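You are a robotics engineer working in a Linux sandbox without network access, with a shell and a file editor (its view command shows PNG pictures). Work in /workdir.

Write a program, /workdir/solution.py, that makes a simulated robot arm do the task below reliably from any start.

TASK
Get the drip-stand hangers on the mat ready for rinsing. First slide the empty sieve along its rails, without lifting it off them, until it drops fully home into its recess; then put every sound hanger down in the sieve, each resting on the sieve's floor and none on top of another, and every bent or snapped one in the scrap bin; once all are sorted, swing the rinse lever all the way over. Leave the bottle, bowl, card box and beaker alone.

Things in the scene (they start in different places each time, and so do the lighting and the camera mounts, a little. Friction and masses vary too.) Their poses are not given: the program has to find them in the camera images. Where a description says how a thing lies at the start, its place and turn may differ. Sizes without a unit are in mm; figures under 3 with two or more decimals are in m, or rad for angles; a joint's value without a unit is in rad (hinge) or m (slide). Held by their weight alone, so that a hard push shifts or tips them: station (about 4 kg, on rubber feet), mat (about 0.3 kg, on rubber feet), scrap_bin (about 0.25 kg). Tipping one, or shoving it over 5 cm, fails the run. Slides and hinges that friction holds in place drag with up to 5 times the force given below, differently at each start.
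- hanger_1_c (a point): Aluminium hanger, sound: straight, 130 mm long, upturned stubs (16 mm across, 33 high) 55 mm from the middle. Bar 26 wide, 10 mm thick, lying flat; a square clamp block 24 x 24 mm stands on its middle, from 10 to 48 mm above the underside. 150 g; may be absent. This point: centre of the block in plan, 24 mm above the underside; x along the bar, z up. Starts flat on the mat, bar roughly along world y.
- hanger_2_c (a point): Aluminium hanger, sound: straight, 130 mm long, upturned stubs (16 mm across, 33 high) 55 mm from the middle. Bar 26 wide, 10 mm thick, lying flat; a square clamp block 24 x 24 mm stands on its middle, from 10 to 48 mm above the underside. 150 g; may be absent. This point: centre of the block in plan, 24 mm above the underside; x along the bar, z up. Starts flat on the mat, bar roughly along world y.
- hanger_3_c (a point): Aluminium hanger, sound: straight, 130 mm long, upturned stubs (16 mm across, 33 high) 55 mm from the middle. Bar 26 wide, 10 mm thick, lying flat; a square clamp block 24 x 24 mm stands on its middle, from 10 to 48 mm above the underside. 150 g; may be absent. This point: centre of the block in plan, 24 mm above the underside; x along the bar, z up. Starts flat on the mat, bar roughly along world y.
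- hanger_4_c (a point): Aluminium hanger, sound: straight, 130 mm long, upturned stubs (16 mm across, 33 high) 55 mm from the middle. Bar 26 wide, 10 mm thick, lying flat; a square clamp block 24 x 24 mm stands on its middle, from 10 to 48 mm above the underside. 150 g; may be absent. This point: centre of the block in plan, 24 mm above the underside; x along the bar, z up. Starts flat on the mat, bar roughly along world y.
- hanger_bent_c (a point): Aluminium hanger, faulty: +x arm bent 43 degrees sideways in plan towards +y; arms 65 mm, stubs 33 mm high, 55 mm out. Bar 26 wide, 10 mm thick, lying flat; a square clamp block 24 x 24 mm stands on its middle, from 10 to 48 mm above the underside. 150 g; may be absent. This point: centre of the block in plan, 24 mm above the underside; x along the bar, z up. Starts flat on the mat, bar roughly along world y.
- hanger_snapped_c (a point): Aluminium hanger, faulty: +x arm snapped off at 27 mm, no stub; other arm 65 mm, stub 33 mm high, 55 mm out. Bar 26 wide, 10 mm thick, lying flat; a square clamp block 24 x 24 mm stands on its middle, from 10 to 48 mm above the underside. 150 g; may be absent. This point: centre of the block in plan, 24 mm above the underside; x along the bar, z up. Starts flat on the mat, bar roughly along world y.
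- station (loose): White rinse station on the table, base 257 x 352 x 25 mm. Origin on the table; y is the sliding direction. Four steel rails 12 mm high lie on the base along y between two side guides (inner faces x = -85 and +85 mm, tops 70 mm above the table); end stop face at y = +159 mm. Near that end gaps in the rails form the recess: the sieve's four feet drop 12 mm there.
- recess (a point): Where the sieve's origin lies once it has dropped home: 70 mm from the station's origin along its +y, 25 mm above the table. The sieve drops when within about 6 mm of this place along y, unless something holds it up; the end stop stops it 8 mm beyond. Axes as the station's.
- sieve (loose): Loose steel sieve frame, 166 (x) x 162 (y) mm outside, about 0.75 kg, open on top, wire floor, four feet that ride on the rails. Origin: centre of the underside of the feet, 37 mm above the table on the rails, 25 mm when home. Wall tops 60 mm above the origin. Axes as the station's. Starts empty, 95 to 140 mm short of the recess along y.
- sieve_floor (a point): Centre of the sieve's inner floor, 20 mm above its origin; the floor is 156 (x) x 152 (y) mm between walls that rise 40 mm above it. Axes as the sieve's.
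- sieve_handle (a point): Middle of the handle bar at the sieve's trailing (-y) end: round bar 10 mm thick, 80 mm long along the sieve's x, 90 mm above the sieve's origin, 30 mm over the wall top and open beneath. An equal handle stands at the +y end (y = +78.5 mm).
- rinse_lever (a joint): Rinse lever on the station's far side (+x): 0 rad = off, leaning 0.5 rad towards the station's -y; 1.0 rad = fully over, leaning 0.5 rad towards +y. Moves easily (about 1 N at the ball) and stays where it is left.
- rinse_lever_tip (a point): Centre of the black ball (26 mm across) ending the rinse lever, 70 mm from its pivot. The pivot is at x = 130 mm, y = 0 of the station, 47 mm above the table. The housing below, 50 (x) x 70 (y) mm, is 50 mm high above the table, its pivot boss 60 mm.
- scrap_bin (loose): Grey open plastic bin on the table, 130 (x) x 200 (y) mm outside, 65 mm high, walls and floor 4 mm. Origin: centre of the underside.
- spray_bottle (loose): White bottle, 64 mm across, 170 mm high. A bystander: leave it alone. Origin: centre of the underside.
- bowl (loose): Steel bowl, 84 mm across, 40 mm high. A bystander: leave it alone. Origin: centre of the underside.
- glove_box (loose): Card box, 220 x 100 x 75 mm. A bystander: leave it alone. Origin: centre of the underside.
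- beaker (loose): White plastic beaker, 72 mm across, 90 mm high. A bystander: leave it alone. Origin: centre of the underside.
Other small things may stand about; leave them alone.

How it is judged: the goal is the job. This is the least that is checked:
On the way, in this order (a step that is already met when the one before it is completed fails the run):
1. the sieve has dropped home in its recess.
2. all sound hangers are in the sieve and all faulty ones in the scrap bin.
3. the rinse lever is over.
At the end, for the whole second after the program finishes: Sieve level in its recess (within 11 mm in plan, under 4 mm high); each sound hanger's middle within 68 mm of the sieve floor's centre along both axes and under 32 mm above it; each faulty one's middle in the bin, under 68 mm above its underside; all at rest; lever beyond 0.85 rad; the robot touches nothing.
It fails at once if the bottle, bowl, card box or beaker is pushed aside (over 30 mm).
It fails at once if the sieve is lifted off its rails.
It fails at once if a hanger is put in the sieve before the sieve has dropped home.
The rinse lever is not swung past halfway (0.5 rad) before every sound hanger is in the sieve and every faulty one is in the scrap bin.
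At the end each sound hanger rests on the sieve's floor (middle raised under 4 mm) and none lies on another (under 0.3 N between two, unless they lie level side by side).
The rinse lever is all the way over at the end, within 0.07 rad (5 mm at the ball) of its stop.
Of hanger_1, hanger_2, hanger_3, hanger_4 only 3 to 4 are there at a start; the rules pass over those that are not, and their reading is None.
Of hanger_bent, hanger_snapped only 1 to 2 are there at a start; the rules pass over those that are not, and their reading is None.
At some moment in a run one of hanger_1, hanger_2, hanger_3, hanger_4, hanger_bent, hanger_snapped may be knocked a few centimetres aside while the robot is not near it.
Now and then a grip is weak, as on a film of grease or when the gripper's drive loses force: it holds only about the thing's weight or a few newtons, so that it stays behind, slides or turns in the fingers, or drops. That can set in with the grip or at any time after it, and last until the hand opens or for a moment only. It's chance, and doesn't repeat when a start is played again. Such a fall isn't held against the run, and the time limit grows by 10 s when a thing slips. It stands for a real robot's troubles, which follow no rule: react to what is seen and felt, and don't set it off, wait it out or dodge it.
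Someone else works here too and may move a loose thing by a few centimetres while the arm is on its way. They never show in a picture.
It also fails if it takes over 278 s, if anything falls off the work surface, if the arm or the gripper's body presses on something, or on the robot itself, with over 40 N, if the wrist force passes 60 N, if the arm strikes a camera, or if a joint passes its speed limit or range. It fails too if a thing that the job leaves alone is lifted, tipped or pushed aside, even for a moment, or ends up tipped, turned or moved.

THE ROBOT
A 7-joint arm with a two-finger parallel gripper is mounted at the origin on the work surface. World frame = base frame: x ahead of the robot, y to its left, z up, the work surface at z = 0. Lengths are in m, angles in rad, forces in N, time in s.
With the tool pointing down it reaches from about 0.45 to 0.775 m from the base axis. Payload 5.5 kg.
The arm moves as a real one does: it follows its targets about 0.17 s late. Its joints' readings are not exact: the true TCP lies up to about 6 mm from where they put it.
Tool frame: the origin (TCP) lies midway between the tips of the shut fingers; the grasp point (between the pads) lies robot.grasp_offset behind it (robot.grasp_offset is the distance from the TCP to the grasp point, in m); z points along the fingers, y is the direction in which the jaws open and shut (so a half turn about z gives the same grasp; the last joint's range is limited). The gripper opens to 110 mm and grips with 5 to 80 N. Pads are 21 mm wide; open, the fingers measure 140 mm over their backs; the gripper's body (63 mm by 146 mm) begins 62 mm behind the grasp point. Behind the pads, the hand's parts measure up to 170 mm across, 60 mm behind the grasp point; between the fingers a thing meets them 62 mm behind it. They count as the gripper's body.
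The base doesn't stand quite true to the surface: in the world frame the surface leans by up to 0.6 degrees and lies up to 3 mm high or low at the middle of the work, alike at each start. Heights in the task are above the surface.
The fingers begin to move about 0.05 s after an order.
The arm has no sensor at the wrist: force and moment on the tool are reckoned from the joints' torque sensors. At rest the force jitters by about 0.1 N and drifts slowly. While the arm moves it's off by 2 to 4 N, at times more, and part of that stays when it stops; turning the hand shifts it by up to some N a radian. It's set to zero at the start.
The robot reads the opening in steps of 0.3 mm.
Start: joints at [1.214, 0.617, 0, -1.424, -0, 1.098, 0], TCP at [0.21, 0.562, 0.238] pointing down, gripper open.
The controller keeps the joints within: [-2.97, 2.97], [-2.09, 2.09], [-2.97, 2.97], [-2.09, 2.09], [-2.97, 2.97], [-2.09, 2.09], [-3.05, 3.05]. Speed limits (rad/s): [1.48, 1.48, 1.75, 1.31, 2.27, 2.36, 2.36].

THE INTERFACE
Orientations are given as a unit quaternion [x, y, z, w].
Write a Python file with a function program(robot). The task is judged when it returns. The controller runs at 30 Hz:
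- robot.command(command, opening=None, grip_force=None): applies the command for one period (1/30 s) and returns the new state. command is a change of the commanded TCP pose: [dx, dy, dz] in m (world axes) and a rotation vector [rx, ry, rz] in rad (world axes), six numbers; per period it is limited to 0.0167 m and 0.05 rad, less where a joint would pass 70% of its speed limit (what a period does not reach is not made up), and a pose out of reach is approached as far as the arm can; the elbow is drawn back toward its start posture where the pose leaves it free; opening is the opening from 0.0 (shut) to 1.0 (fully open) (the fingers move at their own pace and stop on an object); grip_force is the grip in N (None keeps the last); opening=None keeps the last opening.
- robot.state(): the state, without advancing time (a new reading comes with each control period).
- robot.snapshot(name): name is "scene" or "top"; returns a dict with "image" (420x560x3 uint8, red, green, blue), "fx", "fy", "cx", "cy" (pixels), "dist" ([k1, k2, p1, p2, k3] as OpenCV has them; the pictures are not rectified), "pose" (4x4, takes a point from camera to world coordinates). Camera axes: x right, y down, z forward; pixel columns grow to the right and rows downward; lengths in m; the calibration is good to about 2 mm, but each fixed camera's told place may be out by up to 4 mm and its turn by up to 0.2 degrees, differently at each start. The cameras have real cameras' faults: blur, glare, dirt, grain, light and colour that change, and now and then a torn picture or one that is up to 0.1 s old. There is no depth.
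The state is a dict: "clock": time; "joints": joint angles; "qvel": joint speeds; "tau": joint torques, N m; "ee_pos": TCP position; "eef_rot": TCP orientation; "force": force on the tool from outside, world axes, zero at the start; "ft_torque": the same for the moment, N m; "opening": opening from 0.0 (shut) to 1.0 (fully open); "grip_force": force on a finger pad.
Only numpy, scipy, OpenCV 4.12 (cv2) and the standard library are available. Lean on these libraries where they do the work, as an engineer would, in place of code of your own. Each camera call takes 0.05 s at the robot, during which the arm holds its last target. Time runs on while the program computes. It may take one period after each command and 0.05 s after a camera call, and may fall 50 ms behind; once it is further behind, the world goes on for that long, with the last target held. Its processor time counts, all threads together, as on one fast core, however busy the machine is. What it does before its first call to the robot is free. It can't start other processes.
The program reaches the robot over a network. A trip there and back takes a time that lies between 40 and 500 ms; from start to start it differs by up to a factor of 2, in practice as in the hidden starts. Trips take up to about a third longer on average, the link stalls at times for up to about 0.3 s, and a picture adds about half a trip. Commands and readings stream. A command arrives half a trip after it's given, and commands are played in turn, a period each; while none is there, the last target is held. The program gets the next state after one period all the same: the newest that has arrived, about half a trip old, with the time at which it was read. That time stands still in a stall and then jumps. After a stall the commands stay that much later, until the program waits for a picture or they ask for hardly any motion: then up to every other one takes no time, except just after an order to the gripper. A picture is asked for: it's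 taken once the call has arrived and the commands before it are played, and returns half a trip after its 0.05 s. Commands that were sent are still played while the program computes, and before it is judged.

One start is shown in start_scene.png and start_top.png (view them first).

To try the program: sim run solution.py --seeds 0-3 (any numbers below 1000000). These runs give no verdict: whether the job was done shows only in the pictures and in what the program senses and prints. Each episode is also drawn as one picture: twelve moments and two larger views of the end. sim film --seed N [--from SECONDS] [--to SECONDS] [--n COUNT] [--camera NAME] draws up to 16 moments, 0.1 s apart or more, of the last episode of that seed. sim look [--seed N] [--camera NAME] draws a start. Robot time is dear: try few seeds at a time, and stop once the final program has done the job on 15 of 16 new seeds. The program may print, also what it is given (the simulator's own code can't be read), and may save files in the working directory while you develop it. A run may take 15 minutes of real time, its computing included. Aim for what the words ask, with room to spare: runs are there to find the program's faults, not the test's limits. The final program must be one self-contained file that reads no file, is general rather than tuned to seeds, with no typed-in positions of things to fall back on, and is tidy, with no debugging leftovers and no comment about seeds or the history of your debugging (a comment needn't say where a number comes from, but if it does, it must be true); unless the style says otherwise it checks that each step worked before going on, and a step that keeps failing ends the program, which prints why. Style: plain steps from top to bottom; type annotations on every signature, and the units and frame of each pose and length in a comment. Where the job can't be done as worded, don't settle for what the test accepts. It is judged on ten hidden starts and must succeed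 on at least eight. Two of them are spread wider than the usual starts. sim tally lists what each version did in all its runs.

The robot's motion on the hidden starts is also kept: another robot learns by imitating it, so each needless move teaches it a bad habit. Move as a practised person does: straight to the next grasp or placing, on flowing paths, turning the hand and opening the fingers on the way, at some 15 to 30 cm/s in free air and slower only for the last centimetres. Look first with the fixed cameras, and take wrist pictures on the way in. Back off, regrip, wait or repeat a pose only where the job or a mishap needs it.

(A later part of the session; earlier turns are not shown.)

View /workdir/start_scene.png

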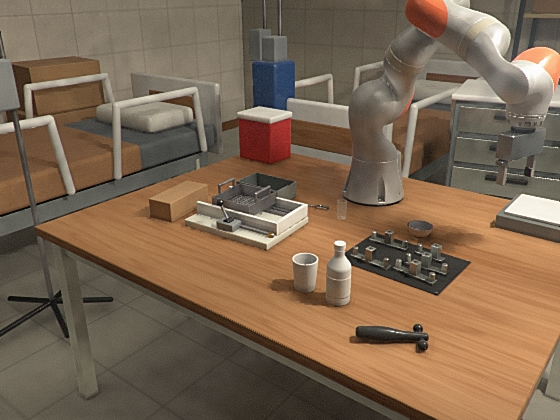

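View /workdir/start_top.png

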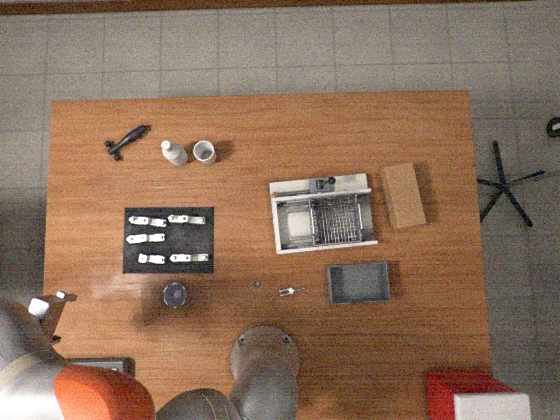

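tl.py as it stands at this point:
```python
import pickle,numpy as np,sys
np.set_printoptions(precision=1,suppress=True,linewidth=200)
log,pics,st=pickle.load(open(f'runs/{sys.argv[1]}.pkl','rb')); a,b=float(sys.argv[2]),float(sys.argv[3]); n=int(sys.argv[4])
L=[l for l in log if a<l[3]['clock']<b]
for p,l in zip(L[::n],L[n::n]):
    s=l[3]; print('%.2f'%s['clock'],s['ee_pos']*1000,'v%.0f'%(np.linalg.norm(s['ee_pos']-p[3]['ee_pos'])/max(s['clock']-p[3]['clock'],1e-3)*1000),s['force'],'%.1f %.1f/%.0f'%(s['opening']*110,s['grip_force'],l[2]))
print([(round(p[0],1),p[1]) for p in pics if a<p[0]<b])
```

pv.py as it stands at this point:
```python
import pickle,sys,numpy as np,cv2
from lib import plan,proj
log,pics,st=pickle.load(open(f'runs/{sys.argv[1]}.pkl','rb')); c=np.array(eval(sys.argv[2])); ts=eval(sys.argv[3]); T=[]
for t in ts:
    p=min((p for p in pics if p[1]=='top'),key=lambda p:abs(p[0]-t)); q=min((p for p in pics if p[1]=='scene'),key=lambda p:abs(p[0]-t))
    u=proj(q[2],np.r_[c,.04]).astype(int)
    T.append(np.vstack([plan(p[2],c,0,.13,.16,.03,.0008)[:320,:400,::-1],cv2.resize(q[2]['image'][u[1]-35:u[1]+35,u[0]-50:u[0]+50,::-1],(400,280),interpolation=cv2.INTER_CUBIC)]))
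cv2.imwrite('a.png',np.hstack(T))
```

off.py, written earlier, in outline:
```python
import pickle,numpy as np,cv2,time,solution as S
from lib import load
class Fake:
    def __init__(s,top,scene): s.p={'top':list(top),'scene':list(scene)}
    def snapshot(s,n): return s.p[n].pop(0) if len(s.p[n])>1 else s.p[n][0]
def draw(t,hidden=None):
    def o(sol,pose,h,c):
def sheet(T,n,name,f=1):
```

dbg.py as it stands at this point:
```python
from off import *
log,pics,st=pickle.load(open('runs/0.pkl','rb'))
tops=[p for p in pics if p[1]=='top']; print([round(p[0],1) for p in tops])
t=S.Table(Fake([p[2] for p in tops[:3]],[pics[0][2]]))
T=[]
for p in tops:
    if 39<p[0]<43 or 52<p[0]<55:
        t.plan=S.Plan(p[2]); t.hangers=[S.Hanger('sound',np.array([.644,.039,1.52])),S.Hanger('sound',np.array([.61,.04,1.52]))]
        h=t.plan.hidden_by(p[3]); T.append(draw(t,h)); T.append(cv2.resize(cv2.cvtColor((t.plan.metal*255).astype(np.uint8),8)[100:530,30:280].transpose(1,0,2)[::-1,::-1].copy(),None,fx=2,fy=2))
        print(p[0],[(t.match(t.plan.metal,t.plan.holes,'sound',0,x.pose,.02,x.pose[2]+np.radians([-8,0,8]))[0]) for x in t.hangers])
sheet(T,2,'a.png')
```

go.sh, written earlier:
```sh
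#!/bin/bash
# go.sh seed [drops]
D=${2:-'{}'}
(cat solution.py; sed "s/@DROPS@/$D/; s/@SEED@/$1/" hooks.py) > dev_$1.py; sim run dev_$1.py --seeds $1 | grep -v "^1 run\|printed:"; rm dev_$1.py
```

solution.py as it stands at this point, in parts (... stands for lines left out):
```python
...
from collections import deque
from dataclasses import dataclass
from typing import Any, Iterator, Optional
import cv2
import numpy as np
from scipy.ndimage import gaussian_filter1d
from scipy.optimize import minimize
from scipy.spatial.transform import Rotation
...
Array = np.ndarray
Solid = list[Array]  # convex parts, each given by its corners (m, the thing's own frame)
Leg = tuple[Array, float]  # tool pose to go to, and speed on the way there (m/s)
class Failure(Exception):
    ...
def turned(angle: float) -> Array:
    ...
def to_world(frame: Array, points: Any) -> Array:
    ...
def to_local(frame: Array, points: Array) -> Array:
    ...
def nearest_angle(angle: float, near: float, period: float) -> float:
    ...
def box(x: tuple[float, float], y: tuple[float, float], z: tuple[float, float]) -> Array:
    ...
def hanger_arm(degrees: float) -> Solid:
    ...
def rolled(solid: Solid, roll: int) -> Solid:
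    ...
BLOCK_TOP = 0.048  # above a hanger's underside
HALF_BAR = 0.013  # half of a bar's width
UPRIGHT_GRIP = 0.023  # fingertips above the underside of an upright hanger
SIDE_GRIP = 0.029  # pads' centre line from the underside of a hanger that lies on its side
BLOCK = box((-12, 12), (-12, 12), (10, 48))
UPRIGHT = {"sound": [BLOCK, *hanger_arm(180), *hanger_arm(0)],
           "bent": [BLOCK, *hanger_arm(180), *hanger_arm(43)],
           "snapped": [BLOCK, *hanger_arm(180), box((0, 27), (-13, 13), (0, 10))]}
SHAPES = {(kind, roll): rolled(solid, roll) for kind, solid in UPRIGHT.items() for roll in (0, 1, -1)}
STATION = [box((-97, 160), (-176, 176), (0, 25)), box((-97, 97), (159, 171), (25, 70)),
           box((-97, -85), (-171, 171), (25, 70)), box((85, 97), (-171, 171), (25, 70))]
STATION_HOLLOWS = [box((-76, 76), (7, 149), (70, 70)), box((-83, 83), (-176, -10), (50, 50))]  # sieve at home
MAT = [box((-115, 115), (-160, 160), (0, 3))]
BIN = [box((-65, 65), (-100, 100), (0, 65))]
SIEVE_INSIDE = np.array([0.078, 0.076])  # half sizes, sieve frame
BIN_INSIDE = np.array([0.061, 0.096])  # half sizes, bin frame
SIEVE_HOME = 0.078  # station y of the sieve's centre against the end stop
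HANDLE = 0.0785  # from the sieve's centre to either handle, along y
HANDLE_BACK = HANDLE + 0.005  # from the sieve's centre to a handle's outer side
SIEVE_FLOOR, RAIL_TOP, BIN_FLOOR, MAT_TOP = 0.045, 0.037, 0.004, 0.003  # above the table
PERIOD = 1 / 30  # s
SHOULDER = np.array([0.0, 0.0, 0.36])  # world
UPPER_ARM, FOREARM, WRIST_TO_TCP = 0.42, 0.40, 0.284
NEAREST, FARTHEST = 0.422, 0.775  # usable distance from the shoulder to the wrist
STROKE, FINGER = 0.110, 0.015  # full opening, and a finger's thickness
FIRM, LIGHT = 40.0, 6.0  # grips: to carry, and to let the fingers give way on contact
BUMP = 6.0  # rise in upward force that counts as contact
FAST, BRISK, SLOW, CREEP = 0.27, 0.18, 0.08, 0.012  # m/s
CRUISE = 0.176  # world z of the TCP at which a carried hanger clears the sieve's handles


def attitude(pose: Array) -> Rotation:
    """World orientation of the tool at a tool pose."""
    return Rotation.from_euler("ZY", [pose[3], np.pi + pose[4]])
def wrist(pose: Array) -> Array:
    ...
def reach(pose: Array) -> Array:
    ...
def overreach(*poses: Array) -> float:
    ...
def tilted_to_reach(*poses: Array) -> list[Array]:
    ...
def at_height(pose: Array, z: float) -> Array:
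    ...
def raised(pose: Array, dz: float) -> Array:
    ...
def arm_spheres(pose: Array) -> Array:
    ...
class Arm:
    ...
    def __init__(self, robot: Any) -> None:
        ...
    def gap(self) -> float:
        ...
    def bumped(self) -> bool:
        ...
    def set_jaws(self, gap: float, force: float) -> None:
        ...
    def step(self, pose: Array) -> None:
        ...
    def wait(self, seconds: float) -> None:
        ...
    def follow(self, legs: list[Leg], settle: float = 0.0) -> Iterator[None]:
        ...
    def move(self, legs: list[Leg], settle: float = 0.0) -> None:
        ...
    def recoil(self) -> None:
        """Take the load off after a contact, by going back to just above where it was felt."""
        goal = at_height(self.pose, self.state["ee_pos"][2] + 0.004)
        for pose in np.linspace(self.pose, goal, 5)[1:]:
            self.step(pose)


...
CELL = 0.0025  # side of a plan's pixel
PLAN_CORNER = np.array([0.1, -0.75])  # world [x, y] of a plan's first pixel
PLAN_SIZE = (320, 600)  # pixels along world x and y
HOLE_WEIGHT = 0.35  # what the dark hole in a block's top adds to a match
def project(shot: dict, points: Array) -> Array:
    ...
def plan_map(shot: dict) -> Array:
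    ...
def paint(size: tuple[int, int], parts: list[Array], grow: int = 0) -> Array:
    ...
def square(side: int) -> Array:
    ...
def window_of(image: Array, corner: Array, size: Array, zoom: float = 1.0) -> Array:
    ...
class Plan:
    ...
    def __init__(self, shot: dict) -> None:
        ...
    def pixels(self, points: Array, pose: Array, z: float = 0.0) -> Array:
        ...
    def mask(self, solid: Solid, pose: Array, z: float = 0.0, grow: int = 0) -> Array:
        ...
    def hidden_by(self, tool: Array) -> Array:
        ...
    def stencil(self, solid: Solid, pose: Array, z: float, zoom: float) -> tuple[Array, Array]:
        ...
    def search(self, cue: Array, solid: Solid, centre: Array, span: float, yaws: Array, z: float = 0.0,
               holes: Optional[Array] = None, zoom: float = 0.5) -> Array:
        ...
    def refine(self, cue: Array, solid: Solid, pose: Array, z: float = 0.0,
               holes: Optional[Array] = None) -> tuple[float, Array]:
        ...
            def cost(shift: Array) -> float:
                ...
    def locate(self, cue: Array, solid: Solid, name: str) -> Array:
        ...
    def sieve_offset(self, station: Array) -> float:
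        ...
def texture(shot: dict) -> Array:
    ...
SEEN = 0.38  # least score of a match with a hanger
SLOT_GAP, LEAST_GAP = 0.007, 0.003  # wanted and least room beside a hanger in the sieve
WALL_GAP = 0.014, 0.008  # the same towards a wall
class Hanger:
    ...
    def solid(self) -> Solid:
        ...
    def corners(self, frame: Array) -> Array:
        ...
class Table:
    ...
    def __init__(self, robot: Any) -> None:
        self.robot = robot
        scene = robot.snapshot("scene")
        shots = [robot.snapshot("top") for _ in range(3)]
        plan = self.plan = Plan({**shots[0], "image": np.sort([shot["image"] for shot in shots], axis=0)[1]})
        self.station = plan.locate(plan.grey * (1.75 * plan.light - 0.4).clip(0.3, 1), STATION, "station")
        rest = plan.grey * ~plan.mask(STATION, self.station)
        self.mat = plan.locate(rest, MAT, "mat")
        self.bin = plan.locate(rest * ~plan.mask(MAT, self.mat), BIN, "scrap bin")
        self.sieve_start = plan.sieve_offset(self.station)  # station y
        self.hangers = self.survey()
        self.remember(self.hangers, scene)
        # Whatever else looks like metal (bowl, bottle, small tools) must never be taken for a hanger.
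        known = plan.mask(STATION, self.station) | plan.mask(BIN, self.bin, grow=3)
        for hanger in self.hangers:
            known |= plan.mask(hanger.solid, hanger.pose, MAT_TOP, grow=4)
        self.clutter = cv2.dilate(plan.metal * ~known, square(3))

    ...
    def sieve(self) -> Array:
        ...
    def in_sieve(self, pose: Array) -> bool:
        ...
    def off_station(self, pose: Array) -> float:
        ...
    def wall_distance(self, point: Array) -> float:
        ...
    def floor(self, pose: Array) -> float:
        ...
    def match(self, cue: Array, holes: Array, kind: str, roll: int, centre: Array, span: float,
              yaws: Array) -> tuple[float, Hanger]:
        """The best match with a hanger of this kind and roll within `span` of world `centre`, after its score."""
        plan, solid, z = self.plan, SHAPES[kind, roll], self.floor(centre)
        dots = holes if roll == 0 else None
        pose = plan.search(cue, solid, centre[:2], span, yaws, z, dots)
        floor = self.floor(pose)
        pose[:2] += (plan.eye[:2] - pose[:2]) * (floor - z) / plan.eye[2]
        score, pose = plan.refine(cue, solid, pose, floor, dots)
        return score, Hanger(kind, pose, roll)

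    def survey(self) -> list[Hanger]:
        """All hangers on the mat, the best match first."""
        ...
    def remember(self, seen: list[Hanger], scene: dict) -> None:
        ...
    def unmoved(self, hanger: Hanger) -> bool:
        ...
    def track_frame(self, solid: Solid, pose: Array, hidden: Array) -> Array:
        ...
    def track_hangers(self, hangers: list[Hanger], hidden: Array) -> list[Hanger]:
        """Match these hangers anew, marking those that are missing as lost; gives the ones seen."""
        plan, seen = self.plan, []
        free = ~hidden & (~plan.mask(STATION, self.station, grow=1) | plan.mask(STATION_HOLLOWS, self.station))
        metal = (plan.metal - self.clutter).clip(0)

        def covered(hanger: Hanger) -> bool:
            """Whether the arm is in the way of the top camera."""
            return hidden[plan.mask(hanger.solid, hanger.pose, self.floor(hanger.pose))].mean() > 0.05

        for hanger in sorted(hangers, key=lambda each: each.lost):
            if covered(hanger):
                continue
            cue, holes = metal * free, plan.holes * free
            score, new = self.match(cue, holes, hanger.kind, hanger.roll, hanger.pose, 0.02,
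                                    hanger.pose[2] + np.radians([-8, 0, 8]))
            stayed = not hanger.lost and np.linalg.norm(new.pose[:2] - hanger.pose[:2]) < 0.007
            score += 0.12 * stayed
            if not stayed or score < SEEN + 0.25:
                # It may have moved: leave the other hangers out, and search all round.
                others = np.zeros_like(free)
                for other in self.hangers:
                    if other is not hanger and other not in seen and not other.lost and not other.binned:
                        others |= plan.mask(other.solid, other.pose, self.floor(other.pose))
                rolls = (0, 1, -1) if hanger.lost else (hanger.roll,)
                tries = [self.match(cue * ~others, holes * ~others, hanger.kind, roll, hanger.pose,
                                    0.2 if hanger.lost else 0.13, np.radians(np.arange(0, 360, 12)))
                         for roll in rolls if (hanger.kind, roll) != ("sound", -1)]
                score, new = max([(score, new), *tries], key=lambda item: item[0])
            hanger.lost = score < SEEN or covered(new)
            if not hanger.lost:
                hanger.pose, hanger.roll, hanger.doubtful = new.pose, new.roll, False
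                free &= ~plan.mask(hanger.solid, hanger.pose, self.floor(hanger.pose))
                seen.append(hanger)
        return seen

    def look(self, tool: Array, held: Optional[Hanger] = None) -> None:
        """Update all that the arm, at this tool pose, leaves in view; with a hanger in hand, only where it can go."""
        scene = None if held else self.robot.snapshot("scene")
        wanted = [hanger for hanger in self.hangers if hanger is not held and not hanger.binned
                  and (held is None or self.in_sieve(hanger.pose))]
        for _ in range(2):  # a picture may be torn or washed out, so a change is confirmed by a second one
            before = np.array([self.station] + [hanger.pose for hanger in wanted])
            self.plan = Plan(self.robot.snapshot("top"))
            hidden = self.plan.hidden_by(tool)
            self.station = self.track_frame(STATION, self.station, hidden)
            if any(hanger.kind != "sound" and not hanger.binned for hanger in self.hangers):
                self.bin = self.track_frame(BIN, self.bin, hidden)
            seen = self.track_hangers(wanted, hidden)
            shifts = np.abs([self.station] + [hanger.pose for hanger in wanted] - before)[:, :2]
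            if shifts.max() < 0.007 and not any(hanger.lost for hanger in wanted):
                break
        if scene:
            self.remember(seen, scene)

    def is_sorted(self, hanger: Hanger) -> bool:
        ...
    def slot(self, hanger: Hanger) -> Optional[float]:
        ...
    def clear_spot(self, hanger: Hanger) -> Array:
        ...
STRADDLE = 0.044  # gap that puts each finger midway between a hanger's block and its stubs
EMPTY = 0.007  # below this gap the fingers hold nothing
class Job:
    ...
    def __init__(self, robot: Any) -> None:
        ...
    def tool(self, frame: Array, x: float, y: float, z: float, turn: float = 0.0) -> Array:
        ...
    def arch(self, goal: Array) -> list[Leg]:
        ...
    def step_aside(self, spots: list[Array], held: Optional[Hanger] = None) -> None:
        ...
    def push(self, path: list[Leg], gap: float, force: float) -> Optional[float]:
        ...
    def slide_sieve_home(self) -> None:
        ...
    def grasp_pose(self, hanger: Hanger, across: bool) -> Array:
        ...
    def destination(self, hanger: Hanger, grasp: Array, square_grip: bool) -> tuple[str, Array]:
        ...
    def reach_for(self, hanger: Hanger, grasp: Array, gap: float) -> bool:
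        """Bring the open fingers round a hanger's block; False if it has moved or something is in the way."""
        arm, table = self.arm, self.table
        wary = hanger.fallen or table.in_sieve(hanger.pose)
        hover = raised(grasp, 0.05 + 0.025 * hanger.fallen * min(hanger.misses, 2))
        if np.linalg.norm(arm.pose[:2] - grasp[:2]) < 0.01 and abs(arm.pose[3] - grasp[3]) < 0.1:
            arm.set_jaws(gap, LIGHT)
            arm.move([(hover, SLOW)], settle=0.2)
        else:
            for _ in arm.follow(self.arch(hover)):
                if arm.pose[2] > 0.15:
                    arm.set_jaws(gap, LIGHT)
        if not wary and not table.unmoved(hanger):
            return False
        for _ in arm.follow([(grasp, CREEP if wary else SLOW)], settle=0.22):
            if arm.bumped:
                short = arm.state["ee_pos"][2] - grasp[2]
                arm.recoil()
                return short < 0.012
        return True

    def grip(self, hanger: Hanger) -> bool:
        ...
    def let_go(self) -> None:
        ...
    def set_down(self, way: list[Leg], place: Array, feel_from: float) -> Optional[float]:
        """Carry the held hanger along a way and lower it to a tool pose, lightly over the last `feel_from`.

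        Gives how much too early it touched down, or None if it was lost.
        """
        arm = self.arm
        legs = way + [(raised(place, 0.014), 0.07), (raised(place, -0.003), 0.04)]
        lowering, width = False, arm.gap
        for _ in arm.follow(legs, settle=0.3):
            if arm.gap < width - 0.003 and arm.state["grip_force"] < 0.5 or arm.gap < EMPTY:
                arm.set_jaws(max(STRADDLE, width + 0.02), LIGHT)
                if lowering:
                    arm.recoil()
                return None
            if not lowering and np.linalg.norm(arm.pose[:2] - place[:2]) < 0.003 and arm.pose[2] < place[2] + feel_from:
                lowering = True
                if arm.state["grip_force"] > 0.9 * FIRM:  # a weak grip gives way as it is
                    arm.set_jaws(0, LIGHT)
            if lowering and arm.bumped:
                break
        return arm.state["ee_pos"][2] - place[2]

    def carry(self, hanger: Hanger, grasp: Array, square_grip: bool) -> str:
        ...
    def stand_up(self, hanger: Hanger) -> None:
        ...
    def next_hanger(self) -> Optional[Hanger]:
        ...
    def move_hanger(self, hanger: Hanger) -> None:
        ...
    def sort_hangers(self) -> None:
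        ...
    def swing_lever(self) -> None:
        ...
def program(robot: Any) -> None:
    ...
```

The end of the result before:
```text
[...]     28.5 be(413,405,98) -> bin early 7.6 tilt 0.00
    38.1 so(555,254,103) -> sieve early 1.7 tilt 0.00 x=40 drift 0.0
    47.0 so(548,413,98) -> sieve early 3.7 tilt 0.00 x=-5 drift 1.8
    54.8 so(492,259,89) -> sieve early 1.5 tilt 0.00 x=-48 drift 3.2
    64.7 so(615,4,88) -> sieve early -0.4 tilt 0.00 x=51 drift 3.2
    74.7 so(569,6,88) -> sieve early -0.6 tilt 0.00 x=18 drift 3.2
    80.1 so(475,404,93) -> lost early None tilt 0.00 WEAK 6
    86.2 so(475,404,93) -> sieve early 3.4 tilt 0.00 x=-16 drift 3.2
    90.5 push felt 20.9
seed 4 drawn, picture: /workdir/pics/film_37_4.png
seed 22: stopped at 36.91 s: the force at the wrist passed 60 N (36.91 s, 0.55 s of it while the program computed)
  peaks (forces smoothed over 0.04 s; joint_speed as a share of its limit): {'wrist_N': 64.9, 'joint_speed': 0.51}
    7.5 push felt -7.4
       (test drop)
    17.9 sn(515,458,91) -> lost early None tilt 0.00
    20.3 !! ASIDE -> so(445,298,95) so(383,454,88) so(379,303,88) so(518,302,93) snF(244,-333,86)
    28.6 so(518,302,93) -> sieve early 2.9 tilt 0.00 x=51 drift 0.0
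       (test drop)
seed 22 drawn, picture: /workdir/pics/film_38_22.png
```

```bash
cd /workdir; python3 tl.py 20 23.5 26 4; python3 tl.py 22 36 37 1; python3 tl.py 22 17.2 18.4 1; python3 tl.py 4 78.6 82 3; python3 pv.py 20 "(.29,-.14)" "[16.4]"
```

View /workdir/pics/film_36_20.png

```text
23.58 [ 274.4 -140.8   49.3] v12 [ 6.6 -4.  -0.2] 44.1 0.0/6
23.58 [ 274.4 -140.8   49.3] v0 [ 6.6 -4.  -0.2] 44.1 0.0/6
23.91 [ 274.3 -140.8   46.4] v9 [ 6.6 -3.3 -1.2] 44.1 0.0/6
24.04 [ 274.4 -140.8   45.6] v6 [ 6.4 -3.2 -1. ] 44.1 0.0/6
24.18 [ 274.4 -140.8   44.3] v10 [ 6.7 -4.5 -0.8] 44.1 0.0/6
24.31 [ 274.3 -140.8   42.7] v12 [ 6.9 -3.7 -0.7] 44.1 0.0/6
24.44 [ 274.3 -140.8   41.1] v12 [ 6.1 -3.3 -0.7] 44.1 0.0/6
24.57 [ 274.4 -140.8   39.5] v12 [ 5.6 -2.9 -0.5] 44.1 0.0/6
24.71 [ 274.4 -140.8   37.9] v12 [ 6.  -3.3 -0.2] 44.1 0.0/6
24.84 [ 274.4 -140.8   36.3] v12 [ 5.6 -2.8 -0.1] 44.1 0.0/6
24.98 [ 274.4 -140.8   34.7] v12 [ 5.6 -3.2 -0.5] 44.1 0.0/6
25.10 [ 274.3 -140.8   33.2] v12 [ 5.5 -3.5 -0.9] 44.1 0.0/6
25.24 [ 274.4 -140.8   31.5] v12 [ 6.5 -2.2 -0.1] 44.1 0.0/6
25.38 [ 274.5 -140.9   30.1] v11 [11.7 -4.6 28.8] 44.1 14.5/6
[]
36.06 [555.9 -70.9 170.7] v111 [-0.2  0.5  0.1] 23.7 39.9/40
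36.09 [556.6 -73.4 168.3] v106 [-0.6 -0.2 -0.3] 23.7 39.9/40
36.12 [557.1 -75.4 165.4] v108 [0.  1.  0.4] 23.7 39.9/40
36.17 [557.7 -77.3 161.1] v112 [-0.2  1.   0.9] 23.7 39.9/40
36.19 [557.9 -78.  158.2] v120 [-0.5  1.1  0.9] 23.7 39.9/40
36.23 [558.2 -78.8 154.2] v122 [-0.6  1.9  0.7] 23.7 39.9/6
36.27 [558.3 -79.4 148.8] v131 [-0.8  0.1 -0.4] 23.7 39.9/6
36.30 [558.4 -79.8 144.5] v131 [-0.7 -0.  -0.4] 24.0 5.9/6
36.33 [558.4 -79.9 141.2] v130 [-1.4  1.2 -0.7] 24.0 6.0/6
36.36 [558.4 -80.1 137. ] v128 [0.3 0.8 0.2] 24.0 6.0/6
36.38 [558.5 -80.1 133.9] v121 [-0.5  1.6 -0.9] 24.0 6.0/6
36.43 [558.4 -80.3 128.2] v115 [-0.4  1.4 -0.2] 24.0 6.0/6
36.46 [558.5 -80.3 125.6] v102 [-0.7  1.8  0.2] 24.0 6.0/6
36.49 [558.5 -80.3 122.3] v100 [-0.2  1.3  1. ] 25.4 0.0/6
36.53 [558.5 -80.4 118.5] v91 [-0.1  1.6  1.1] 28.7 0.0/6
36.56 [558.5 -80.4 116.3] v87 [0.  1.3 2. ] 29.5 0.0/6
36.58 [558.5 -80.4 114.3] v81 [-0.2  1.7  1.6] 30.1 0.0/6
36.62 [558.5 -80.4 111. ] v79 [-0.7  1.2  2.1] 30.6 0.0/6
36.66 [558.5 -80.4 108.5] v75 [-0.9  1.1  1. ] 30.6 0.0/6
36.70 [558.5 -80.4 105.4] v73 [-0.7  0.5  1.9] 30.6 0.0/6
36.73 [558.5 -80.3 103.6] v72 [0.1 0.6 2.3] 30.9 0.0/6
36.76 [558.5 -80.4 101.3] v72 [-0.8  0.8  2.8] 29.2 0.0/6
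36.79 [558.5 -80.4  98.9] v72 [-0.1  0.6  2.6] 21.8 0.0/6
36.83 [558.5 -80.4  96.5] v70 [-0.1  1.3  2. ] 11.9 0.0/6
36.86 [558.6 -80.4  94.3] v67 [-0.1  1.7  1.4] 5.8 0.0/6
[]
17.24 [ 271.5 -305.3  136.7] v248 [-0.9  1.1  0.3] 23.7 39.9/6
17.28 [ 266.8 -311.6  130.8] v237 [-1.1  0.5 -0.6] 23.7 39.9/6
17.32 [ 262.7 -317.1  125. ] v216 [-0.6  1.  -0.2] 24.0 6.0/6
17.35 [ 260.7 -320.   121.6] v195 [-1.8  0.3 -0.1] 24.0 6.0/6
17.38 [ 258.3 -323.3  117.3] v179 [-1.3  0.6 -0.8] 24.0 6.0/6
17.41 [ 256.9 -325.4  114.1] v161 [-0.8  1.1 -1.3] 24.0 6.0/6
17.46 [ 254.7 -328.5  108.4] v138 [-0.9  1.8  0.1] 25.4 0.0/6
17.49 [ 253.8 -330.1  105. ] v116 [-0.9  1.   0.5] 28.1 0.0/6
17.52 [ 253.2 -330.9  102.5] v107 [-1.1  0.8  0.6] 29.2 0.0/6
17.55 [ 252.7 -331.7   99.4] v96 [-1.6  0.   1.9] 30.1 0.0/6
17.58 [ 252.3 -332.2   96.6] v88 [-0.6  1.1  1.5] 30.3 0.0/6
17.61 [ 252.1 -332.6   94.6] v83 [-0.3  1.   1.9] 30.6 0.0/6
17.65 [ 251.9 -333.    91.3] v78 [0.1 1.6 1.3] 30.6 0.0/6
17.68 [ 251.8 -333.1   88.8] v76 [-0.1  1.4  1.2] 30.9 0.0/6
17.72 [ 251.7 -333.3   86.4] v73 [-0.2  1.6  1.5] 30.3 0.0/6
17.75 [ 251.7 -333.4   84. ] v73 [-0.4  1.3  1.7] 24.0 0.0/6
17.78 [ 251.6 -333.4   81.6] v71 [-0.4  1.6  2.3] 14.1 0.0/6
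17.82 [ 251.6 -333.5   79.2] v72 [-0.8  1.4  2. ] 6.9 0.0/6
17.86 [ 251.6 -333.5   76.3] v71 [-1.1  2.2  1.5] 2.8 0.0/6
17.88 [ 251.6 -333.5   74.5] v71 [-1.4  2.4  1.8] 1.7 0.0/6
17.92 [ 251.5 -333.5   72.2] v69 [-1.   2.5  1.4] 0.8 0.0/6
17.95 [ 251.5 -333.5   69.8] v71 [-1.5  1.8  1.8] 0.6 0.0/6
17.99 [ 251.6 -333.5   67.1] v64 [-0.4  2.  -0.9] 1.9 0.0/6
18.02 [ 251.5 -333.5   66.2] v36 [-0.8  2.  -2.2] 7.2 0.0/6
18.05 [ 251.4 -333.3   66.5] v10 [-0.7  1.6 -2.1] 17.4 0.0/6
18.08 [ 251.3 -333.3   68.4] v56 [-1.1  1.3 -2.7] 29.2 0.0/6
18.12 [ 251.4 -333.3   71.5] v95 [-0.4  2.4 -2.1] 36.7 0.0/6
18.14 [ 251.5 -333.4   74.1] v104 [-0.9  2.2 -0.9] 39.7 0.0/6
18.18 [ 251.6 -333.5   78. ] v93 [-0.9  1.7  0.5] 42.2 0.0/6
18.18 [ 251.6 -333.5   78. ] v0 [-0.9  1.7  0.5] 42.2 0.0/6
18.25 [ 251.6 -333.6   82.2] v64 [-0.2  2.   0.2] 43.6 0.0/6
18.28 [ 251.6 -333.6   83.8] v49 [ 0.4  1.8 -0.2] 43.8 0.0/6
18.32 [ 251.6 -333.6   85.5] v48 [ 0.8  1.4 -0.1] 43.8 0.0/6
18.35 [ 251.6 -333.5   87.2] v53 [-0.3  0.6 -0.6] 43.8 0.0/6
18.38 [ 251.6 -333.4   89.4] v65 [-0.3  1.1 -1.7] 43.8 0.0/6
[]
78.72 [475.  399.3  55.3] v77 [0.8 2.8 0.8] 44.1 0.0/6
78.82 [474.9 399.3  47.4] v78 [0.1 4.  1. ] 44.1 0.0/6
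78.92 [474.9 399.3  39.5] v80 [1.4 4.1 1.7] 44.1 0.0/6
79.02 [474.9 399.3  32.4] v71 [1.6 4.  0.6] 44.1 0.0/6
79.12 [474.8 399.2  28. ] v40 [1.7 3.4 1.3] 44.1 0.0/6
79.22 [474.8 399.2  26.6] v14 [1.  3.9 1.4] 44.1 0.0/40
79.47 [474.9 399.3  26.2] v2 [0.3 3.9 4.9] 23.7 40.0/40
79.58 [474.9 399.3  26.1] v1 [0.2 3.9 5.3] 23.7 40.0/40
79.67 [475.  399.2  26. ] v2 [0.9 3.9 1.6] 24.0 6.3/40
79.77 [474.9 399.2  26.1] v1 [1.  2.9 0.7] 24.0 5.7/40
79.87 [474.8 399.1  27.4] v13 [ 0.5  3.3 -0.9] 24.0 5.7/40
79.97 [474.8 399.2  33.5] v56 [ 1.3  4.1 -2.8] 24.0 5.7/40
80.07 [474.8 399.2  43.6] v111 [ 1.2  5.6 -3.2] 23.7 5.7/40
80.17 [474.9 399.3  58.7] v151 [ 0.3  4.3 -1.9] 4.7 0.0/6
80.27 [475.1 399.3  75. ] v164 [-0.2  3.6  1.6] 8.0 0.0/6
80.36 [475.2 399.3  83.3] v90 [0.9 4.2 1. ] 35.6 0.0/6
80.47 [475.1 399.2  83. ] v3 [0.2 3.6 1.2] 43.3 0.0/6
80.57 [474.9 399.2  79.5] v38 [0.  2.8 1.3] 43.8 0.0/6
80.67 [474.9 399.2  77.1] v23 [0.3 3.5 1.3] 44.1 0.0/6
80.92 [474.9 399.3  76. ] v4 [0.1 3.1 1.1] 44.1 0.0/6
81.01 [474.9 399.3  76. ] v1 [-0.2  3.2  1.4] 44.1 0.0/6
81.12 [475.  399.3  74.2] v15 [0.1 3.6 2.3] 44.1 0.0/6
81.22 [475.  399.3  69.2] v50 [1.4 3.4 1.4] 44.1 0.0/6
81.32 [475.  399.3  62.9] v69 [1.  3.8 0.9] 44.1 0.0/6
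81.42 [474.9 399.3  55.3] v76 [1.2 3.9 1.4] 44.1 0.0/6
81.52 [474.9 399.3  47.4] v79 [1.5 4.3 1.4] 44.1 0.0/6
81.62 [475.  399.3  38.8] v79 [1.3 4.2 1.7] 44.1 0.0/6
81.72 [474.9 399.2  31.9] v69 [1.5 3.9 1.4] 44.1 0.0/6
81.82 [474.8 399.2  28.2] v40 [0.9 3.5 1.1] 44.1 0.0/6
81.92 [474.9 399.2  26.7] v15 [0.8 3.8 1.5] 44.1 0.0/40
[(79.3, 'top'), (80.7, 'scene'), (82.0, 'top')]
```

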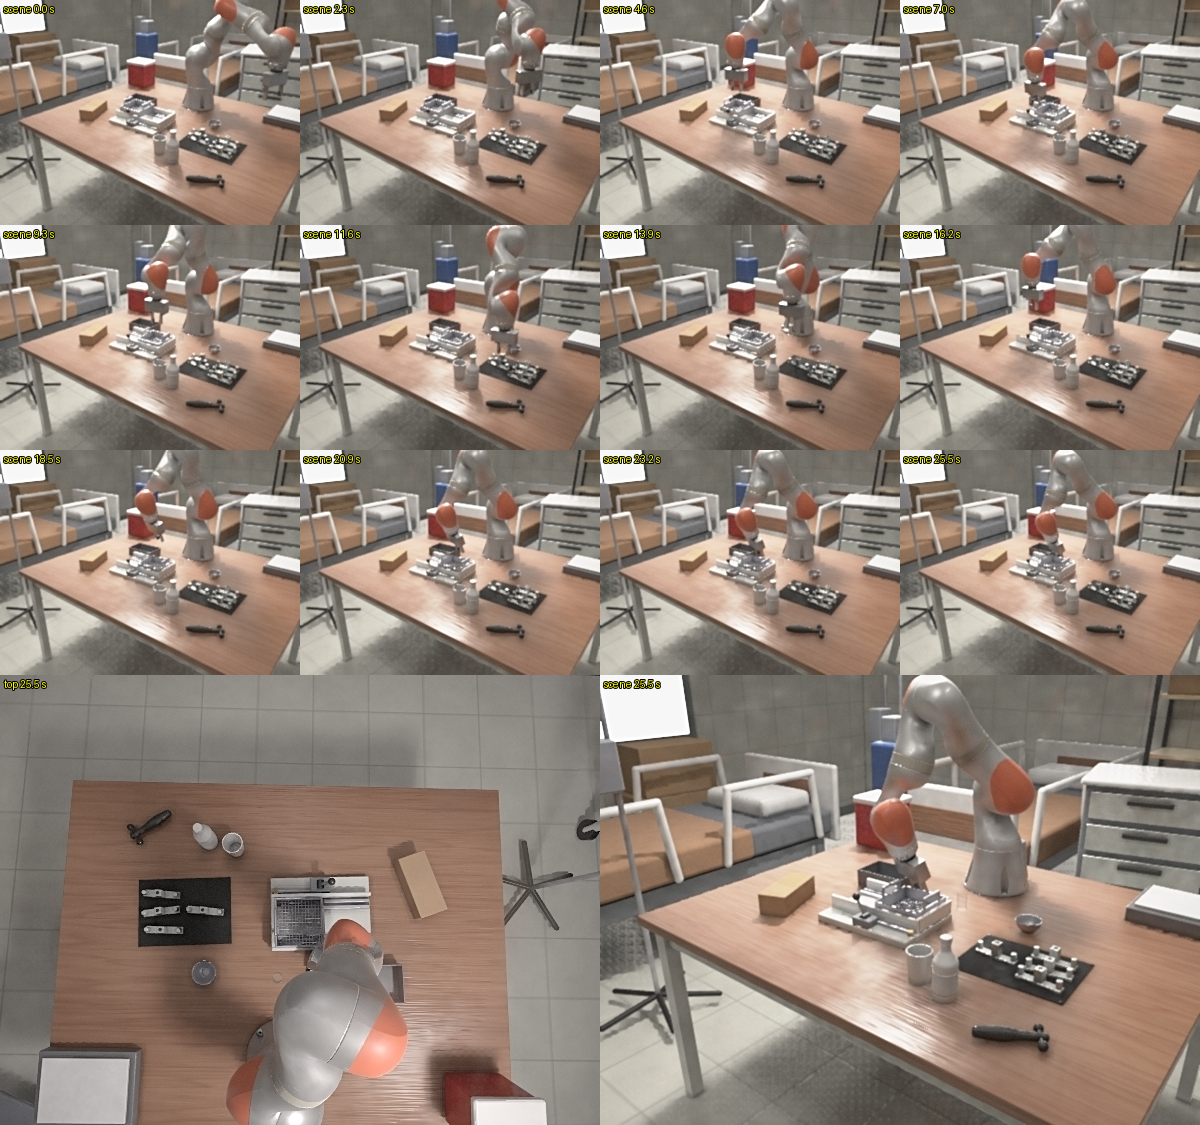

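View /workdir/a.png

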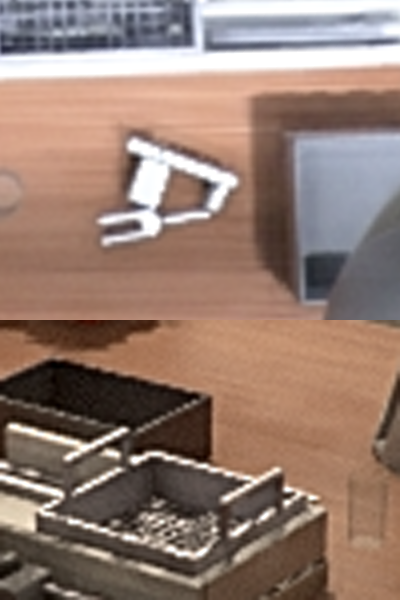

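```bash
cd /workdir; cp runs/20.pkl runs/20b.pkl; python3 - <<'E'
s=open('solution.py').read()
def R(a,b):
    global s
    assert a in s,a
    s=s.replace(a,b)
R("0.08, 0.012  # m/s","0.08, 0.006  # m/s")
R('''raised(grasp, 0.05 + 0.025 * hanger.fallen * min(hanger.misses, 2))''','''raised(grasp, 0.05 + 0.03 * hanger.fallen * (hanger.misses > 2))''')
R('''        for _ in arm.follow([(grasp, CREEP if wary else SLOW)], settle=0.22):
            if arm.bumped:
''','''        # The arm is stiff and its readings are late: where the fingers may meet something, they must creep.
        legs = [(raised(hover, -0.014), 0.03), (grasp, CREEP)] if wary else [(grasp, SLOW)]
        for _ in arm.follow(legs, settle=0.22):
            if arm.bumped or arm.state["grip_force"] > 2.0:
''')
R("goal = at_height(self.pose, self.state[\"ee_pos\"][2] + 0.004)\n        for pose in np.linspace(self.pose, goal, 5)[1:]:","goal = at_height(self.pose, self.state[\"ee_pos\"][2] + 0.006)\n        for pose in np.linspace(self.pose, goal, 2 + int(abs(goal[2] - self.pose[2]) / 0.005))[1:]:")
R('''            if arm.gap < width - 0.003 and arm.state["grip_force"] < 0.5 or arm.gap < EMPTY:''','''            if arm.state["grip_force"] < 0.1 or arm.gap < EMPTY:''')
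R('''        score, pose = plan.refine(cue, solid, pose, floor, dots)
''','''        score, pose = plan.refine(cue, solid, pose, floor, dots)
        hole = plan.pixels(np.array([[0, 0, BLOCK_TOP]]), pose, floor)[0]
        if roll == 0 and doubt and cv2.getRectSubPix(holes, (3, 3), tuple(hole)).max() < 0.4:
            score -= doubt
''')
R('''              yaws: Array) -> tuple[float, Hanger]:
        """The best match with a hanger of this kind and roll within `span` of world `centre`, after its score."""''','''              yaws: Array, doubt: float = 0.0) -> tuple[float, Hanger]:
        """The best match with a hanger of this kind and roll within `span` of world `centre`, after its score.

        An upright match that shows no hole has `doubt` taken off its score.
        """''')
R('''            cue, holes = metal * free, plan.holes * free
''','''            cue, holes, doubt = metal * free, plan.holes * free, 0.12 * hanger.fallen
''')
R("hanger.pose[2] + np.radians([-8, 0, 8]))","hanger.pose[2] + np.radians([-8, 0, 8]), doubt)")
R("np.radians(np.arange(0, 360, 12)))","np.radians(np.arange(0, 360, 12)), doubt)")
R("metal = (plan.metal - self.clutter).clip(0)","metal = plan.metal * (1 - self.clutter)")
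R("self.clutter = cv2.dilate(plan.metal * ~known, square(3))","self.clutter = plan.metal * ~known")
R('''        if scene:
            self.remember(seen, scene)
''','''        for hanger in seen:
            hanger.binned = hanger.kind != "sound" and self.is_sorted(hanger)
        if scene:
            self.remember(seen, scene)
''')
open('solution.py','w').write(s)
E
cat > dbg.py <<'E'
from off import *
log,pics,st=pickle.load(open('runs/20b.pkl','rb'))
tops=[p for p in pics if p[1]=='top']
t=S.Table(Fake([p[2] for p in tops[:3]],[pics[0][2]]))
t.plan=p=S.Plan(tops[-1][2]); cue=p.metal*(1-t.clutter)*~p.mask(S.STATION,t.station,grow=1)
for roll in (0,1,-1): s,h=t.match(cue,p.holes,'snapped',roll,np.array([.3,-.1,0]),.1,np.radians(np.arange(0,360,12)),.12); print(s,h.pose,roll)
E
python3 dbg.py; python3 rep.py | grep -v scene | grep "data\|dropped\|LOST"
```

```text
0.6850704550743103 [ 0.27480671 -0.14232866  4.33614979] 0
0.6372866034507751 [ 0.27340378 -0.10050839  1.21975614] 1
0.2647656798362732 [ 0.26807876 -0.15717775  4.88268611] -1
data/e_drop_0.pkl
  dropped  0.31s st0 bin0 so:0.89(0,0) be:0.91(0,0) so:0.89(0,0) so:0.96(0,0) so:0.88(-1,-40) sn:0.90(0,-1)
  dropped  0.24s st0 bin0 so:0.88(0,0) be:0.94(0,0) so:0.91(0,0) sor:0.60(-63,-79) so:0.88(0,0) sn:0.91(0,0)
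  dropped  0.23s st0 bin0 so:0.89(1,0) be:0.93(0,0) so:0.83(39,-51) sor:0.63(0,0) so:0.87(0,0) sn:0.90(0,0)
  dropped  0.27s st0 bin0 so:0.87(0,0) be:0.93(0,0) so:0.83(0,0) sor:0.62(0,0) so:0.86(0,0) sn:0.98(-25,-16)
  dropped  0.36s st0 bin0 so:0.88(0,0) be:0.75(-4,-94) so:0.83(0,0) sor:0.62(0,0) so:0.86(0,0) sn:1.00(0,0)
data/e_drop_1.pkl
  dropped  0.43s st0 bin0 so:0.91(0,-1) be:0.86(0,0) so:0.93(0,0) so:0.88(0,0) soLOST:0.89(0,0) sn:0.92(0,-1)
  grip     0.07s st0 bin0 so:0.90(0,0) soLOST:0.89(0,0)
  dropped  0.53s st0 bin0 so:0.38(9,-86) be:0.86(0,0) so:0.93(0,0) so:0.93(0,-3) soLOST:0.89(0,0) sn:0.87(0,-1)
  grip     0.07s st0 bin0 so:0.91(0,-1) soLOST:0.89(0,0)
  dropped  0.51s st0 bin0 so:0.38(0,1) be:0.90(0,0) sor:0.64(-128,64) so:0.91(0,0) so:0.40(-67,-34) sn:0.88(0,0)
  dropped  0.63s st0 bin14 so:0.36(0,-1) be:0.89(0,0) sor:0.64(0,0) so:0.91(0,0) so:0.39(0,0) sn:0.69(-7,106)
  dropped  0.57s st0 bin0 so:0.36(0,0) ber:0.41(69,124) sor:0.64(0,0) so:0.91(0,0) so:0.39(0,0) sn:0.69(0,0)
data/e_drop_2.pkl
  dropped  0.38s st0 bin0 be:0.91(0,0) so:0.88(0,-1) so:0.83(22,-67) so:0.87(0,0) so:0.88(0,0) sn:0.85(0,-1)
  dropped  0.37s st0 bin0 be:0.95(0,0) so:0.60(-2,0) so:0.85(0,0) sor:0.57(-35,79) so:0.88(0,0) sn:0.87(-61,50)
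  dropped  0.38s st0 bin4 be:0.90(0,0) sor:0.53(70,-60) so:0.86(0,0) sor:0.60(1,-6) so:0.90(0,0) sn:0.79(1,1)
  dropped  0.35s st0 bin0 be:0.97(1,-39) sor:0.52(1,0) so:0.85(0,0) sor:0.58(0,0) so:0.90(0,0) sn:0.81(0,0)
  dropped  0.48s st0 bin22 be:0.93(0,0) sor:0.52(0,0) so:0.86(0,0) sor:0.59(0,0) so:0.87(0,-1) snLOST:0.81(0,0)
data/e_drop_3.pkl
  dropped  0.37s st0 bin0 so:0.88(0,-23) be:0.94(0,0) so:0.78(0,0) so:0.79(0,0) so:0.79(0,1)
  dropped  0.30s st0 bin0 so:0.86(0,0) be:0.96(0,0) so:0.77(0,0) so:0.78(-3,-70) so:0.80(0,0)
  dropped  0.34s st0 bin0 so:0.90(0,0) be:0.92(0,0) so:0.78(0,-1) so:0.75(0,0) sor:0.56(-58,4)
  dropped  0.42s st0 bin0 so:0.86(0,0) be:0.98(-3,-12) so:0.78(0,0) so:0.71(0,0) sor:0.56(0,0)
data/e_fill_0.pkl
data/e_fill_1.pkl
  dropped  0.31s st0 bin0 so:0.87(0,0) so:0.83(15,37) so:0.77(0,0) so:0.93(-1,1) sn:0.93(0,0)
data/e_fill_2.pkl
data/e_fill_3.pkl
data/e_fill_4.pkl
```

```bash
cd /workdir; python3 - <<'E'
s=open('solution.py').read()
def R(a,b):
    global s
    assert a in s,a
    s=s.replace(a,b)
a=s.index("        hole = plan.pixels(np.array([[0, 0, BLOCK_TOP]]), pose, floor)"); b=s.index("        return score, Hanger(kind, pose, roll)")
s=s[:a]+s[b:]
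R('''              yaws: Array, doubt: float = 0.0) -> tuple[float, Hanger]:
        """The best match with a hanger of this kind and roll within `span` of world `centre`, after its score.

        An upright match that shows no hole has `doubt` taken off its score.
        """''','''              yaws: Array) -> tuple[float, Hanger]:
        """The best match with a hanger of this kind and roll within `span` of world `centre`, after its score."""''')
R("cue, holes, doubt = metal * free, plan.holes * free, 0.12 * hanger.fallen","cue, holes = metal * free, plan.holes * free")
R(", doubt)",")")
R('''                score, new = max([(score, new), *tries], key=lambda item: item[0])
''','''                # One on its side shows no hole to earn it score, which is made up for in choosing.
                score, new = max([(score, new), *tries], key=lambda item: item[0] + 0.13 * abs(item[1].roll))
''')
open('solution.py','w').write(s)
E
python3 rep.py | grep -v scene | grep "data/e_d\|dropped\|LOST" | cut -c1-150;  ./go.sh 20 '{1:0.35,3:0.0,5:0.13}'; ./go.sh 22 '{3:-0.115,5:0.3}'; ./go.sh 8 '{3:0.12,5:0.16}'
```

```text
data/e_drop_0.pkl
  dropped  0.46s st0 bin0 so:0.89(0,0) be:0.91(0,0) so:0.89(0,0) so:0.96(0,0) so:0.88(-1,-40) sn:0.90(0,-1)
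  dropped  0.42s st0 bin0 so:0.88(0,0) be:0.94(0,0) so:0.91(0,0) sor:0.60(-63,-79) so:0.88(0,0) sn:0.91(0,0)
  dropped  0.38s st0 bin0 so:0.89(1,0) be:0.93(0,0) so:0.83(39,-51) sor:0.63(0,0) so:0.87(0,0) sn:0.90(0,0)
  dropped  0.37s st0 bin0 so:0.87(0,0) be:0.93(0,0) so:0.83(0,0) sor:0.62(0,0) so:0.86(0,0) sn:0.98(-25,-16)
  dropped  0.40s st0 bin0 so:0.88(0,0) be:0.75(-4,-94) so:0.83(0,0) sor:0.62(0,0) so:0.86(0,0) sn:1.00(0,0)
data/e_drop_1.pkl
  dropped  0.47s st0 bin0 so:0.91(0,-1) be:0.86(0,0) so:0.93(0,0) so:0.88(0,0) soLOST:0.89(0,0) sn:0.92(0,-1)
  grip     0.08s st0 bin0 so:0.90(0,0) soLOST:0.89(0,0)
  dropped  0.61s st0 bin0 so:0.38(9,-86) be:0.86(0,0) so:0.93(0,0) so:0.93(0,-3) soLOST:0.89(0,0) sn:0.87(0,-1)
  grip     0.08s st0 bin0 so:0.91(0,-1) soLOST:0.89(0,0)
  dropped  0.70s st0 bin0 so:0.38(0,1) be:0.90(0,0) sor:0.64(-128,64) so:0.91(0,0) so:0.40(-67,-34) sn:0.88(0,0)
  dropped  0.64s st0 bin14 so:0.36(0,-1) be:0.89(0,0) sor:0.64(0,0) so:0.91(0,0) so:0.39(0,0) sn:0.69(-7,106)
  dropped  0.56s st0 bin0 so:0.36(0,0) ber:0.41(69,124) sor:0.64(0,0) so:0.91(0,0) so:0.39(0,0) sn:0.69(0,0)
data/e_drop_2.pkl
  dropped  0.39s st0 bin0 be:0.91(0,0) so:0.88(0,-1) so:0.83(22,-67) so:0.87(0,0) so:0.88(0,0) sn:0.85(0,-1)
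  dropped  0.49s st0 bin0 be:0.95(0,0) so:0.60(-2,0) so:0.85(0,0) sor:0.57(-35,79) so:0.88(0,0) sn:0.87(-61,50)
  dropped  0.39s st0 bin4 be:0.90(0,0) sor:0.53(70,-60) so:0.86(0,0) sor:0.60(1,-6) so:0.90(0,0) sn:0.79(1,1)
  dropped  0.42s st0 bin0 be:0.97(1,-39) sor:0.52(1,0) so:0.85(0,0) sor:0.58(0,0) so:0.90(0,0) sn:0.81(0,0)
  dropped  0.61s st0 bin22 be:0.93(0,0) sor:0.52(0,0) so:0.86(0,0) sor:0.59(0,0) so:0.87(0,-1) snLOST:0.81(0,0)
data/e_drop_3.pkl
  dropped  0.43s st0 bin0 so:0.88(0,-23) be:0.94(0,0) so:0.78(0,0) so:0.79(0,0) so:0.79(0,1)
  dropped  0.50s st0 bin0 so:0.86(0,0) be:0.96(0,0) so:0.77(0,0) so:0.78(-3,-70) so:0.80(0,0)
  dropped  0.42s st0 bin0 so:0.90(0,0) be:0.92(0,0) so:0.78(0,-1) so:0.75(0,0) sor:0.56(-58,4)
  dropped  0.38s st0 bin0 so:0.86(0,0) be:0.98(-3,-12) so:0.78(0,0) so:0.71(0,0) sor:0.56(0,0)
  dropped  0.50s st0 bin0 so:0.87(0,0) so:0.83(15,37) so:0.77(0,0) so:0.93(-1,1) sn:0.93(0,0)
seed 20: stopped at 19.27 s: the force at the wrist passed 60 N (19.27 s, 0.6 s of it while the program computed)
  peaks (forces smoothed over 0.04 s; joint_speed as a share of its limit): {'wrist_N': 61.22, 'joint_speed': 0.48}; upsets: ['scrap_bin was moved 26 mm at 4.6 s']
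    7.8 push felt -4.6
       (test drop)
    14.9 sn(425,268,96) -> lost early None tilt 0.00 WEAK 0
    16.3 !! ASIDE -> so(495,282,86) so(490,436,98) so(424,422,89) so(551,439,87) snFr(389,-170,92)
seed 20 drawn, picture: /workdir/pics/film_39_20.png
seed 22: ran (157.98 s, 1.33 s of it while the program computed)
  peaks (forces smoothed over 0.04 s; joint_speed as a share of its limit): {'wrist_N': 55.3, 'joint_speed': 0.52}
    7.2 push felt -7.4
    18.5 sn(515,458,91) -> bin early 4.0 tilt 0.00
    28.4 so(519,302,93) -> sieve early 2.9 tilt 0.00 x=51 drift 0.0
       (test drop)
    36.5 so(445,298,95) -> lost early None tilt 0.00
    38.3 !! ASIDE -> so(383,454,88) so(379,303,88) so(595,-75,93) soF(562,-73,93)
    47.2 so(383,454,88) -> sieve early 5.1 tilt 0.00 x=-12 drift 3.0
       (test drop)
    54.4 so(379,303,88) -> lost early None tilt 0.00 WEAK 0
    55.9 !! ASIDE -> so(595,-75,93) soF(563,-73,93) so(530,-79,93) soF(477,149,105)
    62.4 !! reach failed soF(477,149,105) z=52
    64.3 !! ASIDE -> so(595,-75,94) soF(563,-73,93) so(530,-80,94) soF(477,151,105)
    75.0 !! grip gap 25.6 f 40
    81.3 soF(477,151,105) -> mat early 0.8 tilt 0.00
    83.3 !! ASIDE -> so(595,-75,93) soF(563,-73,93) so(530,-79,93) soF(446,401,90)
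    90.2 !! reach failed soF(446,401,90) z=53
    91.9 !! ASIDE -> so(595,-75,93) soF(563,-73,93) so(530,-79,93) soF(446,401,90)
    102.5 !! grip gap 25.6 f 40
    105.4 soF(446,401,90) -> mat early -0.2 tilt 0.00
    107.4 !! ASIDE -> so(595,-75,94) soF(563,-73,93) so(530,-79,93) soF(449,379,91)
    114.2 !! reach failed soF(449,379,91) z=53
    115.8 !! ASIDE -> so(595,-75,93) soF(563,-73,93) so(530,-79,94) soF(449,379,90)
    126.5 !! grip gap 25.6 f 40
    129.4 soF(449,379,90) -> mat early -0.6 tilt 0.00
    131.4 !! ASIDE -> so(595,-75,93) soF(563,-73,93) so(530,-79,93) soF(447,379,91)
    138.5 !! reach failed soF(447,379,91) z=53
    140.1 !! ASIDE -> so(595,-75,94) soF(563,-73,93) so(530,-80,94) soF(447,379,91)
    151.0 !! grip gap 25.6 f 40
    153.8 soF(447,379,91) -> mat early 1.2 tilt 0.00
    155.8 !! ASIDE -> so(595,-75,93) soF(563,-73,93) so(530,-79,93) soF(445,379,90)
    Stopped: a sound hanger cannot be moved to its place.
seed 22 drawn, picture: /workdir/pics/film_40_22.png
seed 8: stopped at 42.43 s: the force at the wrist passed 60 N (42.43 s, 0.34 s of it while the program computed)
  peaks (forces smoothed over 0.04 s; joint_speed as a share of its limit): {'wrist_N': 62.75, 'joint_speed': 0.49}; upsets: ['hanger_bent knocked at 14.0 s', 'scrap_bin was moved 16 mm at 14.8 s']
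    6.9 push felt -6.8
    16.6 sn(429,260,96) -> bin early 2.1 tilt 0.00
    29.6 be(406,498,107) -> bin early 4.7 tilt 0.00
       (test drop)
    37.2 so(560,299,103) -> lost early None tilt 0.00 WEAK 0
    38.8 !! ASIDE -> so(501,285,108) so(454,429,98) so(523,450,111) soF(537,189,121)
    42.3 !! reach failed soF(537,189,121) z=82
seed 8 drawn, picture: /workdir/pics/film_41_8.png
```

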